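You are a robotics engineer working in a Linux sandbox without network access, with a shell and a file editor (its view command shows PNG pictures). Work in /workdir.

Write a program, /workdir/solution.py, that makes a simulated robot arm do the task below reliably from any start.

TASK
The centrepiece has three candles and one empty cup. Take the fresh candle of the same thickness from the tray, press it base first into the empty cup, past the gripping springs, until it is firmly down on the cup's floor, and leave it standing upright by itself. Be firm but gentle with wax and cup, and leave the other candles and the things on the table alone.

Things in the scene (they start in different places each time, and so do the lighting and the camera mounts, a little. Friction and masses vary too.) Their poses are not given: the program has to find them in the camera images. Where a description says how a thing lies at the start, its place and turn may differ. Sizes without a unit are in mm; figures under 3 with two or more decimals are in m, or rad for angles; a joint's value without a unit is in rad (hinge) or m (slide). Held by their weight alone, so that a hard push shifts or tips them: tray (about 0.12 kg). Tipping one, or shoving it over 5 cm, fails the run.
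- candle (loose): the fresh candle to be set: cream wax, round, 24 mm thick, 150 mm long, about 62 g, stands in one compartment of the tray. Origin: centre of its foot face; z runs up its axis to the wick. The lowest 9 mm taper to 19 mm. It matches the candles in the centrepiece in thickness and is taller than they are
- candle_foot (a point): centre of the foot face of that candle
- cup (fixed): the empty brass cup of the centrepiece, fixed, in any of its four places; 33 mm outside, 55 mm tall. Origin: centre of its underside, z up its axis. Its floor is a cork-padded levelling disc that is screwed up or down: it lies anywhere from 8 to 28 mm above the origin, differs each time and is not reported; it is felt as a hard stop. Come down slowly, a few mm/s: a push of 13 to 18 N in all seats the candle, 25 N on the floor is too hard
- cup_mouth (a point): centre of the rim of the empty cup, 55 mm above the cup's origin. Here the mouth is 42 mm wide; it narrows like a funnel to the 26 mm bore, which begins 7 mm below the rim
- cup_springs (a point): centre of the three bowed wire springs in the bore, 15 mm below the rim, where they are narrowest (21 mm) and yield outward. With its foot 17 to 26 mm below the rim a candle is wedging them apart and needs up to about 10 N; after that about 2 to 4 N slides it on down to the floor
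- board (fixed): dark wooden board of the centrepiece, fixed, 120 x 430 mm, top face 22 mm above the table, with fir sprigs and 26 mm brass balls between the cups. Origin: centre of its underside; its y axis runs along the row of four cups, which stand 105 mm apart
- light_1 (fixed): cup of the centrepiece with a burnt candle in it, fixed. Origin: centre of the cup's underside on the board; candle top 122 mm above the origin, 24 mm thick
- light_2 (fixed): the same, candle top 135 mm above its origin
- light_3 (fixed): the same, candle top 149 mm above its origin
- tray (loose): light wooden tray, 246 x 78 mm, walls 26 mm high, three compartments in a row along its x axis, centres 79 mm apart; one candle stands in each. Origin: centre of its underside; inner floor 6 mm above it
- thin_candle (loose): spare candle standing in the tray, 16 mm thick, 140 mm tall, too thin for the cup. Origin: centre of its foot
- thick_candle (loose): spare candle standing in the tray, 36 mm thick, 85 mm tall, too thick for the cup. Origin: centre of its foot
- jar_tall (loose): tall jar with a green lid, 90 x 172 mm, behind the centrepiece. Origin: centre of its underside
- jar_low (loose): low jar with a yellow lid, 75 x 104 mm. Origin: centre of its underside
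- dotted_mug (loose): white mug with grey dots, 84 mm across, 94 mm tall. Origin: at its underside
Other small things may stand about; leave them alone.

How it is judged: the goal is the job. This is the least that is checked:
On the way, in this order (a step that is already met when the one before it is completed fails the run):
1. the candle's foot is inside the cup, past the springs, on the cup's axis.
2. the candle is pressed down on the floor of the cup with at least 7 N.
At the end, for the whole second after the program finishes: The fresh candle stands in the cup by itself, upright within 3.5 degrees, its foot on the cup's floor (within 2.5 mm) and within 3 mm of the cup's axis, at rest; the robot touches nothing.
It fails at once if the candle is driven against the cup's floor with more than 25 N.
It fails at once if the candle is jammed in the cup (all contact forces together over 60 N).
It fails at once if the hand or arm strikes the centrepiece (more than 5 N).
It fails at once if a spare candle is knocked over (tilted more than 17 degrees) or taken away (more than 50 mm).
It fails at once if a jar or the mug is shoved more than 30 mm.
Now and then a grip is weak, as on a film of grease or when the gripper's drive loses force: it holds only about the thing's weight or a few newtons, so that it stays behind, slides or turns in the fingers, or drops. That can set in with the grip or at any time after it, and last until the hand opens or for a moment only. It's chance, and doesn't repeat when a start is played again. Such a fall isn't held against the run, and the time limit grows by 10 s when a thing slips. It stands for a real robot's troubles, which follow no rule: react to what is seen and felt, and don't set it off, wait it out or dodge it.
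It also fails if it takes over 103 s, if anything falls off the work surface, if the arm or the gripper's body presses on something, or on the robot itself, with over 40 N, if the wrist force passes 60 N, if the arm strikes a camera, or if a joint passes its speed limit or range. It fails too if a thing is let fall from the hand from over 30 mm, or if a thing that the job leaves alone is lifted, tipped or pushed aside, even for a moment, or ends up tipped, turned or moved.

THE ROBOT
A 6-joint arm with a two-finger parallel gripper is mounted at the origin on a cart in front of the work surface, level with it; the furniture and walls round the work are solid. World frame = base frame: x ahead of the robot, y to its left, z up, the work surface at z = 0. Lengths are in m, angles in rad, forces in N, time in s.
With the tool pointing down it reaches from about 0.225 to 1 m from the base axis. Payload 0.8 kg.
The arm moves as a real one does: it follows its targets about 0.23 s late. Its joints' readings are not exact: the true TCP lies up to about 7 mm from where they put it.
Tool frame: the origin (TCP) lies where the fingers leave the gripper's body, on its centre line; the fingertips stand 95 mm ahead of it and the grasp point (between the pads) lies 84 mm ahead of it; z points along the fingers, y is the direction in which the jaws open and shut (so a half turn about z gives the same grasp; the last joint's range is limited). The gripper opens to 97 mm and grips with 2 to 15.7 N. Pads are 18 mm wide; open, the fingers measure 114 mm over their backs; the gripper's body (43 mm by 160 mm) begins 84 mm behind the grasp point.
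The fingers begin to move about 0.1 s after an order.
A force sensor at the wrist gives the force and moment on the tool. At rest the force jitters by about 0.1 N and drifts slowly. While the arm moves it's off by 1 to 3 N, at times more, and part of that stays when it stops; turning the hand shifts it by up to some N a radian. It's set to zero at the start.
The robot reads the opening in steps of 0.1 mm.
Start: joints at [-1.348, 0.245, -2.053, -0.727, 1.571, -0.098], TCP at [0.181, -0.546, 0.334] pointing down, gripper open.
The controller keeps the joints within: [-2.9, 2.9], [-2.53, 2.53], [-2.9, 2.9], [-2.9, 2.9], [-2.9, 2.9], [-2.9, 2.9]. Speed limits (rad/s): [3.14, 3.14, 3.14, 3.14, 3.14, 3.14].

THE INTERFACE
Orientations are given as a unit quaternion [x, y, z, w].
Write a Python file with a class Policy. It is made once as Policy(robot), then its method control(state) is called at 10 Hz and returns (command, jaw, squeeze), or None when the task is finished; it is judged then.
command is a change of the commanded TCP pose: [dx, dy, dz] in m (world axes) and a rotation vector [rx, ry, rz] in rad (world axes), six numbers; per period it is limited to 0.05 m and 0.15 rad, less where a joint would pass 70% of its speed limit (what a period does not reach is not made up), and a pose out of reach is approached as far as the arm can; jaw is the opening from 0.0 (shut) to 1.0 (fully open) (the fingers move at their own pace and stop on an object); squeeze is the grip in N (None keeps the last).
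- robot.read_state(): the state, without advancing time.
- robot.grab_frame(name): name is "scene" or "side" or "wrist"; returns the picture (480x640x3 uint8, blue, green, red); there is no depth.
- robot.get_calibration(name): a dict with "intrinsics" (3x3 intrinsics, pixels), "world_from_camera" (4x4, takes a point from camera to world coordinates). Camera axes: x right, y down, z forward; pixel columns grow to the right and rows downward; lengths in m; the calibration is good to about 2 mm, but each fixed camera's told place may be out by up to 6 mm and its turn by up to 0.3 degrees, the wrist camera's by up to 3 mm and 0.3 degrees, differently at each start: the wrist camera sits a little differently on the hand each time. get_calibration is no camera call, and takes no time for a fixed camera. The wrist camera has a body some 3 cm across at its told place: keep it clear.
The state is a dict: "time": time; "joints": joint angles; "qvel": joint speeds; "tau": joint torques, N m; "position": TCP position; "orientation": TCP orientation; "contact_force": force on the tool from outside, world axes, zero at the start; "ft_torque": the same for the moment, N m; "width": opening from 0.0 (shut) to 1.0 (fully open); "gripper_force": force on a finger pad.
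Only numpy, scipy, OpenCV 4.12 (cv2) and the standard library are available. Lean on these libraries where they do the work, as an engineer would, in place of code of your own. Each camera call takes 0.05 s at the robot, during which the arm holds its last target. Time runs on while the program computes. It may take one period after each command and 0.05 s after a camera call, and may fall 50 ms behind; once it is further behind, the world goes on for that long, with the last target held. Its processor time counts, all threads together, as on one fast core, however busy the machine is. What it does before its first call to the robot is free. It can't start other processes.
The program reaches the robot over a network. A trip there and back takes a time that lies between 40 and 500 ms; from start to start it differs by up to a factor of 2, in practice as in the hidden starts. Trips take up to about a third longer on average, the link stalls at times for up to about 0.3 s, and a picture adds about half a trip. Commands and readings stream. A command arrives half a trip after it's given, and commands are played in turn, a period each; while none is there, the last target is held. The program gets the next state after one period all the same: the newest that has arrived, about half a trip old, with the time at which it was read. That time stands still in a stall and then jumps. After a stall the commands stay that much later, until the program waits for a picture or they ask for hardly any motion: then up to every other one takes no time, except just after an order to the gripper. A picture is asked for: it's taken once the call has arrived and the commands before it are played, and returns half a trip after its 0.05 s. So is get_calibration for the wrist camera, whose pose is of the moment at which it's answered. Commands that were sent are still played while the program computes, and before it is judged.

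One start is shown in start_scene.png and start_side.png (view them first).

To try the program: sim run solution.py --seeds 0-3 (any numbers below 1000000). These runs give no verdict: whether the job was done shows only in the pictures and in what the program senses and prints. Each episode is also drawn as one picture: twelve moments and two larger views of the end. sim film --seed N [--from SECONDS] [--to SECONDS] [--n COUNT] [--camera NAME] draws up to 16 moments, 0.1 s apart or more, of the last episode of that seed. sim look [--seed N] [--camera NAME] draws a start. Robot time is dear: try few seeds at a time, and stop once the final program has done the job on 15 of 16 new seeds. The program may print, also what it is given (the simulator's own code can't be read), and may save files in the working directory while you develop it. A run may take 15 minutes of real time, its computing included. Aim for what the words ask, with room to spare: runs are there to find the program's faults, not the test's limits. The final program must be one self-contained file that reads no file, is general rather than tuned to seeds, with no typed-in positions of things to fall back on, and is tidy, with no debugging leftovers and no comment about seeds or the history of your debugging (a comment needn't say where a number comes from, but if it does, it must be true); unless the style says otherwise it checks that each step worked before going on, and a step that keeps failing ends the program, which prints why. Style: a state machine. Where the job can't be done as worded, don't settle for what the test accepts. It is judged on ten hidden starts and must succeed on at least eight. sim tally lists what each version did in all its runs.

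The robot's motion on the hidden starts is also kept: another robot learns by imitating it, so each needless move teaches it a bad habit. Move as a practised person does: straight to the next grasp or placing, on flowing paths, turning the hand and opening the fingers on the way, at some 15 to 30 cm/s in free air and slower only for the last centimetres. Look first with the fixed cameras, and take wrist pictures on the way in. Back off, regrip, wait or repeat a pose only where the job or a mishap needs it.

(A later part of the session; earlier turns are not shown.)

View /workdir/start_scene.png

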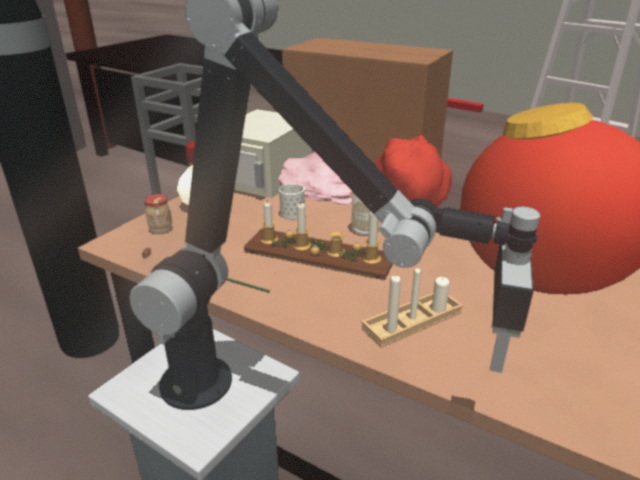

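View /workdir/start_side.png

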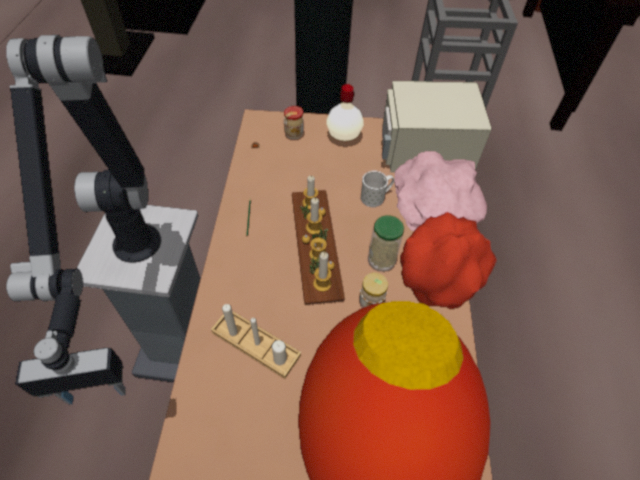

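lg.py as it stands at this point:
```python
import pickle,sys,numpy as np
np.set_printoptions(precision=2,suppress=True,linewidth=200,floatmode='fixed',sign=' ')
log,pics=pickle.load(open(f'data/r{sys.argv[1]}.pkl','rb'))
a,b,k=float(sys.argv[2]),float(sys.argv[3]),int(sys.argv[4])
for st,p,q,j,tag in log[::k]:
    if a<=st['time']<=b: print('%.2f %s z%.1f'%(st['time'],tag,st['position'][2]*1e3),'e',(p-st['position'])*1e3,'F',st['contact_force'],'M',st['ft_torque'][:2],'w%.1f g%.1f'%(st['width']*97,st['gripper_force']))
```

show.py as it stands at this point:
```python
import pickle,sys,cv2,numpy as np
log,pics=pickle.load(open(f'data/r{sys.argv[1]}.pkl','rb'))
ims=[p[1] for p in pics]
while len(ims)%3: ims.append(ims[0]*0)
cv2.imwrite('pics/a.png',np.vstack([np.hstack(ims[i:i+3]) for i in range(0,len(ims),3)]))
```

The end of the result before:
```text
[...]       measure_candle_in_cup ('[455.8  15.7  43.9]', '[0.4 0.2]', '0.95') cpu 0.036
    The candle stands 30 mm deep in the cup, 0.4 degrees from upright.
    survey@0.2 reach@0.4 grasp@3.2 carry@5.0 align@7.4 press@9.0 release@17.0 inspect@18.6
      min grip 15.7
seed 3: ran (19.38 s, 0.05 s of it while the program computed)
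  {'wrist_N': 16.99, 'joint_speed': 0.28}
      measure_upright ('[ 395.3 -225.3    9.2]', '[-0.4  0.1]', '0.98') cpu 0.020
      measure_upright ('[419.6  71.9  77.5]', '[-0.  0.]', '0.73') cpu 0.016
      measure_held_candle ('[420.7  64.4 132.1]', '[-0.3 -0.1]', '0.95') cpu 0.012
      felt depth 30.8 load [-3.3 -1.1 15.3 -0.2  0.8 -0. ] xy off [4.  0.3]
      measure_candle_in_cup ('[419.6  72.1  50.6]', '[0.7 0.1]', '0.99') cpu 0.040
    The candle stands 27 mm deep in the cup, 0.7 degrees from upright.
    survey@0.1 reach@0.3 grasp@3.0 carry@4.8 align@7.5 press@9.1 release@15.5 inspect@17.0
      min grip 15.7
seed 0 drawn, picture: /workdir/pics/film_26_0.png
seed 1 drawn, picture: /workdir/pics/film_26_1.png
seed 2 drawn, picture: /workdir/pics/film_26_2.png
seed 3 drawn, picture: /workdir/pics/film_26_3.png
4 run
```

```bash
cd /workdir; python3 lg.py 3 2.6 6 1;  python3 lg.py 3 7 18 1; python3 show.py 3
```

View /workdir/pics/film_26_3.png

View /workdir/pics/a.png

```text
2.62 reach z288.0 e [  5.53   8.68 -11.96] F [-0.30  0.25 -1.40] M [ 0.01  0.01] w54.0 g0.0
2.73 grasp z282.1 e [ 2.78  4.76 -7.94] F [ 0.46  0.11 -0.58] M [ 0.02  0.01] w54.0 g0.0
3.12 grasp z277.2 e [ 0.15  1.48 -7.53] F [-0.10 -0.02 -0.48] M [ 0.00  0.00] w54.0 g0.0
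3.22 grasp z277.0 e [  0.17   2.11 -14.69] F [-0.05 -0.48 -0.18] M [-0.01 -0.00] w54.0 g0.0
3.31 grasp z276.8 e [  0.19   2.78 -24.52] F [-0.12 -0.37 -0.17] M [ 0.01  0.00] w54.0 g0.0
3.41 grasp z275.6 e [  0.15   3.21 -35.26] F [-0.37 -0.34 -0.23] M [ 0.00  0.02] w54.0 g0.0
3.52 grasp z272.1 e [  0.08   3.00 -43.73] F [-0.39  0.08  0.09] M [-0.01  0.00] w54.0 g0.0
3.60 grasp z267.5 e [ -0.01   2.52 -49.71] F [-0.73  0.03  0.22] M [ 0.01  0.01] w54.0 g0.0
3.69 grasp z260.3 e [ -0.12   1.94 -50.64] F [ 0.14  0.18  0.19] M [ 0.01  0.01] w54.0 g0.0
3.80 grasp z249.5 e [ -0.22   1.29 -45.23] F [ 0.34  0.96 -0.46] M [ 0.00  0.01] w54.0 g0.0
3.90 grasp z238.5 e [ -0.25   0.85 -36.80] F [ 0.12 -0.01  0.02] M [-0.01  0.01] w54.0 g0.0
4.00 grasp z227.6 e [ -0.19   0.57 -26.42] F [ 0.21 -1.01  0.25] M [ 0.00 -0.00] w54.0 g0.0
4.11 grasp z217.3 e [ -0.06   0.37 -16.18] F [ 0.16 -0.26 -0.05] M [-0.00 -0.00] w54.0 g0.0
4.20 grasp z210.7 e [ 0.02  0.28 -9.58] F [ 1.05  0.08 -0.61] M [ 0.00  0.01] w54.0 g0.0
4.31 grasp z205.9 e [ 0.02  0.27 -4.69] F [-0.04 -0.39 -0.35] M [-0.01  0.01] w54.0 g0.0
4.38 grasp z204.1 e [-0.02  0.28 -2.91] F [-0.65 -0.48 -0.29] M [-0.00  0.01] w54.0 g0.0
4.52 grasp z202.8 e [-0.10  0.33 -1.66] F [-0.65  0.03 -0.34] M [-0.00  0.01] w50.7 g0.0
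4.62 grasp z202.5 e [-0.12  0.34 -1.35] F [-0.46 -0.23 -0.15] M [ 0.01  0.00] w37.9 g0.0
4.70 grasp z202.4 e [-0.12  0.34 -1.19] F [-0.44  0.08  0.15] M [ 0.00  0.01] w25.7 g0.0
4.81 carry z202.3 e [-0.16  0.35  2.99] F [-0.47  0.29  1.09] M [ 0.06  0.04] w23.7 g15.7
4.91 carry z202.3 e [-0.14  0.33 13.36] F [-0.78  0.56  1.73] M [ 0.09  0.05] w23.7 g15.7
5.01 carry z202.3 e [-0.08  0.29 29.96] F [-0.74  0.40  2.47] M [ 0.11  0.06] w23.7 g15.7
5.12 carry z202.3 e [  0.03   0.22  52.76] F [-0.59  0.40  2.53] M [ 0.10  0.04] w23.7 g15.7
5.20 carry z202.3 e [ 0.70 -0.23 79.72] F [ 0.29 -1.13  2.30] M [-0.19 -0.16] w23.7 g15.7
5.31 carry z206.2 e [  3.35  -1.74 102.69] F [ 0.44 -0.43 -1.93] M [ 0.01  0.01] w23.7 g15.7
5.40 carry z216.5 e [   4.39    0.49  118.54] F [-0.07  0.50 -0.85] M [-0.00  0.01] w23.7 g15.7
5.52 carry z237.0 e [   4.25    7.09  123.03] F [-0.65 -0.16 -1.99] M [-0.01 -0.00] w23.7 g15.7
5.61 carry z257.6 e [   4.54   18.94  123.02] F [ 0.42 -0.49 -0.74] M [-0.02  0.00] w23.7 g15.7
5.68 carry z276.1 e [   5.47   36.41  118.95] F [-1.00  0.08 -0.12] M [-0.02  0.00] w23.7 g15.7
5.82 carry z310.0 e [  6.31  56.53  93.60] F [ 0.42 -0.64 -1.72] M [-0.02  0.00] w23.7 g15.7
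5.92 carry z334.9 e [  7.61  77.02  72.08] F [-2.43  0.70 -0.91] M [-0.03  0.01] w23.7 g15.7
7.00 carry z399.2 e [  3.41  50.56 -61.36] F [ 0.83  0.08 -0.81] M [ 0.03  0.02] w23.7 g15.7
7.12 carry z388.0 e [  1.80  29.39 -57.46] F [ 1.20  1.01 -1.84] M [ 0.03  0.01] w23.7 g15.7
7.19 carry z378.7 e [  1.04  19.26 -52.84] F [-0.25 -0.34 -1.20] M [ 0.03  0.01] w23.7 g15.7
7.32 carry z362.0 e [  0.36   8.31 -38.00] F [-0.72 -0.18 -0.88] M [ 0.02  0.01] w23.7 g15.7
7.42 carry z349.9 e [  0.22   3.86 -25.92] F [-0.28  0.30 -1.70] M [ 0.01  0.02] w23.7 g15.7
7.52 align z340.4 e [  0.24   1.76 -16.36] F [ 0.68  0.15 -2.21] M [ 0.00  0.01] w23.7 g15.7
7.58 align z335.5 e [  0.16   1.08 -11.49] F [-0.05 -0.40 -1.35] M [ 0.00  0.01] w23.7 g15.7
7.70 align z329.5 e [ 0.07  1.07 -7.27] F [-0.31 -0.45 -1.17] M [ 0.00  0.00] w23.7 g15.7
8.09 align z325.2 e [-0.14  2.12 -7.40] F [-0.17 -0.14 -0.82] M [ 0.00  0.00] w23.7 g15.7
8.19 align z325.0 e [ -0.16   3.77 -13.66] F [-0.29 -0.49 -1.05] M [ 0.00  0.01] w23.7 g15.7
8.28 align z324.9 e [ -0.21   5.45 -21.41] F [-0.54 -0.01 -0.89] M [-0.01 -0.00] w23.7 g15.7
8.38 align z323.8 e [ -0.30   6.58 -28.75] F [-0.47 -0.58 -0.21] M [-0.01  0.00] w23.7 g15.7
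8.48 align z321.0 e [ -0.33   6.47 -33.08] F [-0.08 -0.22 -0.68] M [-0.00  0.01] w23.7 g15.7
8.56 align z317.5 e [ -0.32   5.70 -35.16] F [ 0.57 -0.16 -1.11] M [-0.01  0.01] w23.7 g15.7
8.69 align z309.0 e [ -0.29   3.75 -30.69] F [-0.11  0.25 -0.54] M [ 0.01  0.02] w23.7 g15.7
8.79 align z301.4 e [ -0.23   2.34 -25.81] F [-0.46 -0.02 -0.92] M [-0.01  0.00] w23.7 g15.7
8.89 align z294.0 e [ -0.16   1.31 -19.78] F [ 0.16 -0.32 -1.29] M [-0.00  0.01] w23.7 g15.7
8.99 align z287.7 e [ -0.12   0.75 -13.77] F [ 0.65 -0.52 -0.94] M [ 0.02  0.01] w23.7 g15.7
9.09 press z282.8 e [ -0.10   0.50 -10.02] F [ 0.06  0.18 -0.97] M [ 0.00  0.01] w23.7 g15.7
9.19 press z279.2 e [-0.08  0.41 -7.63] F [-0.25 -0.24 -0.78] M [ 0.01  0.01] w23.7 g15.7
9.28 press z277.0 e [-0.07  0.37 -6.69] F [-0.47 -0.23 -0.89] M [ 0.00  0.01] w23.7 g15.7
9.38 press z275.7 e [-0.11  0.35 -6.59] F [-0.64 -0.21 -1.22] M [-0.00  0.01] w23.7 g15.7
9.47 press z274.8 e [-0.13  0.33 -6.82] F [-0.46 -0.44 -0.81] M [ 0.01  0.00] w23.7 g15.7
9.57 press z273.6 e [-0.12  0.32 -6.84] F [-0.12 -0.33 -0.53] M [-0.00  0.01] w23.7 g15.7
9.68 press z272.2 e [-0.09  0.32 -6.69] F [-0.27 -0.25 -0.71] M [-0.01 -0.00] w23.7 g15.7
9.77 press z271.2 e [-0.08  0.32 -6.84] F [-0.06 -0.05 -0.47] M [ 0.01  0.00] w23.7 g15.7
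9.88 press z269.9 e [-0.08  0.32 -6.71] F [-0.31 -0.28 -0.96] M [ 0.00  0.01] w23.7 g15.7
9.97 press z268.7 e [-0.08  0.32 -6.69] F [-0.27 -0.19 -1.10] M [ 0.00 -0.00] w23.7 g15.7
10.09 press z267.2 e [-0.08  0.32 -6.48] F [-0.19  0.13 -1.01] M [ 0.01  0.02] w23.7 g15.7
10.18 press z266.2 e [-0.08  0.32 -6.68] F [-0.40 -0.14 -0.81] M [-0.00 -0.00] w23.7 g15.7
10.29 press z264.8 e [-0.07  0.32 -5.78] F [-0.17 -0.81 -0.70] M [ 0.00 -0.02] w23.7 g15.7
10.39 press z263.6 e [-0.07  0.32 -5.08] F [-0.37  0.19 -1.22] M [ 0.01  0.00] w23.7 g15.7
10.49 press z262.4 e [-0.07  0.32 -4.38] F [-1.13 -0.20 -0.61] M [-0.00  0.01] w23.7 g15.7
10.57 press z261.6 e [-0.06  0.32 -4.00] F [-0.37  0.19 -1.04] M [-0.01 -0.00] w23.7 g15.7
10.69 press z260.4 e [-0.05  0.32 -3.37] F [-0.27 -0.18 -1.04] M [ 0.01  0.01] w23.7 g15.7
10.79 press z259.8 e [-0.07  0.32 -3.26] F [-0.46  0.06 -1.16] M [-0.00  0.01] w23.7 g15.7
10.86 press z259.4 e [-0.07  0.32 -3.39] F [-0.07  0.05 -0.97] M [ 0.01  0.00] w23.7 g15.7
10.99 press z258.8 e [-0.07  0.32 -3.20] F [-0.11 -0.11 -0.97] M [ 0.00  0.00] w23.7 g15.7
11.08 press z258.3 e [-0.07  0.32 -3.23] F [-0.06  0.12 -1.26] M [-0.00  0.00] w23.7 g15.7
11.18 press z257.8 e [-0.07  0.32 -3.22] F [ 0.02  0.27 -0.97] M [ 0.00  0.01] w23.7 g15.7
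11.29 press z257.2 e [-0.07  0.32 -3.17] F [-0.49 -0.09 -1.13] M [ 0.00  0.01] w23.7 g15.7
11.38 press z256.8 e [-0.07  0.32 -3.25] F [-0.20  0.10 -0.99] M [ 0.01  0.02] w23.7 g15.7
11.47 press z256.3 e [-0.07  0.32 -3.24] F [-0.62  0.04 -1.29] M [-0.00  0.02] w23.7 g15.7
11.58 press z255.8 e [-0.07  0.32 -3.19] F [-0.73  0.15 -0.82] M [ 0.04  0.03] w23.7 g15.7
11.69 press z255.3 e [-0.14  0.31 -3.23] F [-0.57  0.26 -0.37] M [ 0.05  0.05] w23.7 g15.7
11.78 press z255.0 e [-0.28  0.31 -3.42] F [-1.02 -0.09  0.35] M [ 0.04  0.10] w23.7 g15.7
11.88 press z254.6 e [-0.42  0.32 -3.56] F [-0.48  0.16  1.54] M [ 0.06  0.14] w23.7 g15.7
11.96 press z254.3 e [-0.50  0.33 -3.75] F [-0.63  0.42  1.65] M [ 0.05  0.13] w23.7 g15.7
12.09 press z253.5 e [-0.40  0.35 -3.44] F [-0.47  0.19  1.51] M [ 0.09  0.09] w23.7 g15.7
12.18 press z253.1 e [-0.46  0.38 -3.55] F [-0.33  0.27  2.82] M [ 0.07  0.09] w23.7 g15.7
12.28 press z252.7 e [-0.57  0.39 -3.55] F [-0.58  0.18  3.38] M [ 0.09  0.10] w23.7 g15.7
12.39 press z252.1 e [-0.53  0.42 -3.40] F [-0.45  0.51  3.60] M [ 0.12  0.07] w23.7 g15.7
12.49 press z251.5 e [-0.45  0.45 -3.29] F [-0.10  0.06  3.48] M [ 0.09  0.05] w23.7 g15.7
12.57 press z251.1 e [-0.38  0.48 -3.32] F [-0.23  0.41  3.65] M [ 0.12  0.04] w23.7 g15.7
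12.69 press z250.4 e [-0.26  0.51 -3.11] F [-0.35  0.34  3.54] M [ 0.11  0.03] w23.7 g15.7
12.79 press z249.9 e [-0.25  0.54 -3.17] F [-0.22  0.63  3.51] M [ 0.14 -0.01] w23.7 g15.7
12.88 press z249.2 e [ 0.06  0.58 -2.94] F [ 0.37  0.28  0.03] M [ 0.14 -0.10] w23.7 g15.7
12.97 press z248.4 e [ 0.50  0.41 -2.59] F [ 0.67  0.09 -0.48] M [ 0.04 -0.16] w23.7 g15.7
13.07 press z248.0 e [ 0.47  0.36 -2.68] F [ 0.59  0.19 -0.96] M [ 0.13 -0.26] w23.7 g15.7
13.18 press z247.7 e [ 0.30  0.35 -2.93] F [ 0.60  0.36 -0.76] M [ 0.10 -0.19] w23.7 g15.7
13.28 press z247.4 e [ 0.10  0.37 -3.17] F [ 0.06 -0.06 -0.57] M [ 0.16 -0.17] w23.7 g15.7
13.37 press z247.2 e [-0.12  0.40 -3.47] F [ 0.18  0.34  0.55] M [ 0.14 -0.09] w23.7 g15.7
13.47 press z246.6 e [ 0.22  0.45 -3.28] F [ 0.51  0.28  0.45] M [ 0.10 -0.13] w23.7 g15.7
13.59 press z245.8 e [ 0.32  0.48 -3.00] F [ 0.54  0.38 -0.76] M [ 0.15 -0.19] w23.7 g15.7
13.69 press z245.5 e [ 0.11  0.51 -3.18] F [ 0.20  0.50  0.48] M [ 0.13 -0.12] w23.7 g15.7
13.79 press z245.0 e [-0.04  0.53 -3.22] F [-0.04  0.06  0.57] M [ 0.08 -0.08] w23.7 g15.7
13.88 press z244.4 e [ 0.19  0.56 -3.10] F [ 0.08  0.16 -0.44] M [ 0.06 -0.11] w23.7 g15.7
13.97 press z243.8 e [ 0.34  0.59 -3.02] F [ 0.19  0.71 -0.75] M [ 0.13 -0.19] w23.7 g15.7
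14.08 press z243.4 e [ 0.11  0.61 -3.17] F [-0.16  0.82  0.35] M [ 0.15 -0.12] w23.7 g15.7
14.18 press z243.1 e [-0.10  0.64 -3.36] F [-0.25  0.58  0.89] M [ 0.12 -0.06] w23.7 g15.7
14.28 press z242.6 e [-0.07  0.67 -3.31] F [ 0.29  0.46  0.36] M [ 0.11 -0.07] w23.7 g15.7
14.39 press z241.8 e [ 0.22  0.49 -3.04] F [ 0.19 -0.11  0.25] M [ 0.03 -0.14] w23.7 g15.7
14.47 press z241.5 e [ 0.09  0.39 -3.24] F [ 0.27 -0.27  0.62] M [-0.02 -0.09] w23.7 g15.7
14.58 press z240.9 e [ 0.15  0.38 -3.13] F [ 0.18 -0.10  0.02] M [ 0.03 -0.14] w23.7 g15.7
14.68 press z240.5 e [ 0.07  0.38 -3.22] F [ 0.06 -0.23 -0.21] M [-0.00 -0.14] w23.7 g15.7
14.78 press z240.4 e [-0.26  0.37 -3.42] F [-1.06 -0.39  4.20] M [-0.02  0.11] w23.7 g15.7
14.89 press z240.3 e [-0.67  0.34 -3.23] F [-2.12 -0.56  7.89] M [-0.11  0.35] w23.7 g15.7
14.93 press z240.3 e [-0.90  0.31 -3.24] F [-2.48 -0.79  8.99] M [-0.12  0.42] w23.7 g15.7
14.93 press z240.3 e [-0.90  0.31 -3.24] F [-2.48 -0.79  8.99] M [-0.12  0.42] w23.7 g15.7
15.18 press z240.2 e [-1.76  0.25 -2.65] F [-3.64 -1.19 14.69] M [-0.21  0.76] w23.7 g15.7
15.28 press z240.2 e [-2.10  0.19 -2.52] F [-3.87 -1.36 15.17] M [-0.24  0.82] w23.7 g15.7
15.38 press z240.2 e [-2.30  0.13 -2.79] F [-3.40 -1.33 14.50] M [-0.24  0.74] w23.7 g15.7
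15.49 release z240.2 e [-2.30  0.13 -1.00] F [-3.68 -1.30 14.34] M [-0.22  0.76] w23.7 g15.7
15.56 release z240.2 e [-2.30  0.13 -1.00] F [-3.43 -1.22 14.55] M [-0.23  0.77] w23.7 g15.7
15.68 release z240.2 e [-2.30  0.13 -1.00] F [-3.46 -1.20 14.47] M [-0.23  0.76] w23.7 g15.7
15.78 release z240.2 e [-2.30  0.13 -1.00] F [-3.44 -1.23 14.60] M [-0.24  0.76] w23.7 g15.7
15.89 release z240.2 e [-2.29  0.13 -0.98] F [-3.29 -1.39 16.44] M [-0.25  0.73] w23.7 g15.7
15.99 release z238.5 e [-0.61  0.16  3.20] F [-0.03 -0.79 -1.71] M [ 0.00  0.03] w28.7 g0.0
16.07 release z237.9 e [ 0.18  0.19  9.92] F [-0.70 -0.12 -1.32] M [-0.01  0.01] w39.8 g0.0
16.19 release z237.7 e [  0.33   0.15  19.94] F [-0.19 -0.37 -0.53] M [ 0.01  0.00] w52.3 g0.0
16.27 release z237.6 e [  0.61   0.16  33.51] F [-0.06 -0.18 -0.41] M [ 0.00  0.01] w53.7 g0.0
16.39 release z239.8 e [  1.80   0.21  47.35] F [-0.66 -0.52 -0.11] M [ 0.00 -0.01] w54.0 g0.0
16.46 release z242.2 e [  3.12   0.26  58.82] F [-0.87 -0.40 -0.69] M [ 0.00  0.02] w54.0 g0.0
16.57 release z250.1 e [  2.74   0.24  61.40] F [ 0.17 -0.21  0.01] M [ 0.01  0.00] w54.0 g0.0
16.69 release z262.8 e [  1.73   0.21  55.41] F [-0.62 -1.12  0.00] M [ 0.01  0.01] w54.0 g0.0
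16.79 release z275.6 e [  1.50   0.20  45.72] F [ 0.22  0.74 -0.83] M [-0.01  0.00] w54.0 g0.0
16.88 release z288.0 e [  1.29   0.19  33.72] F [-0.17  0.85 -1.32] M [ 0.01  0.01] w54.0 g0.0
16.98 inspect z300.2 e [  1.22   0.18  21.56] F [-0.41 -0.40 -0.40] M [-0.00  0.01] w54.0 g0.0
17.09 inspect z310.3 e [  1.28   0.19  11.49] F [-0.13  0.83  0.64] M [ 0.01  0.01] w54.0 g0.0
17.19 inspect z316.4 e [ 0.99  0.17  5.37] F [ 0.42  0.34 -0.27] M [-0.01  0.00] w54.0 g0.0
```

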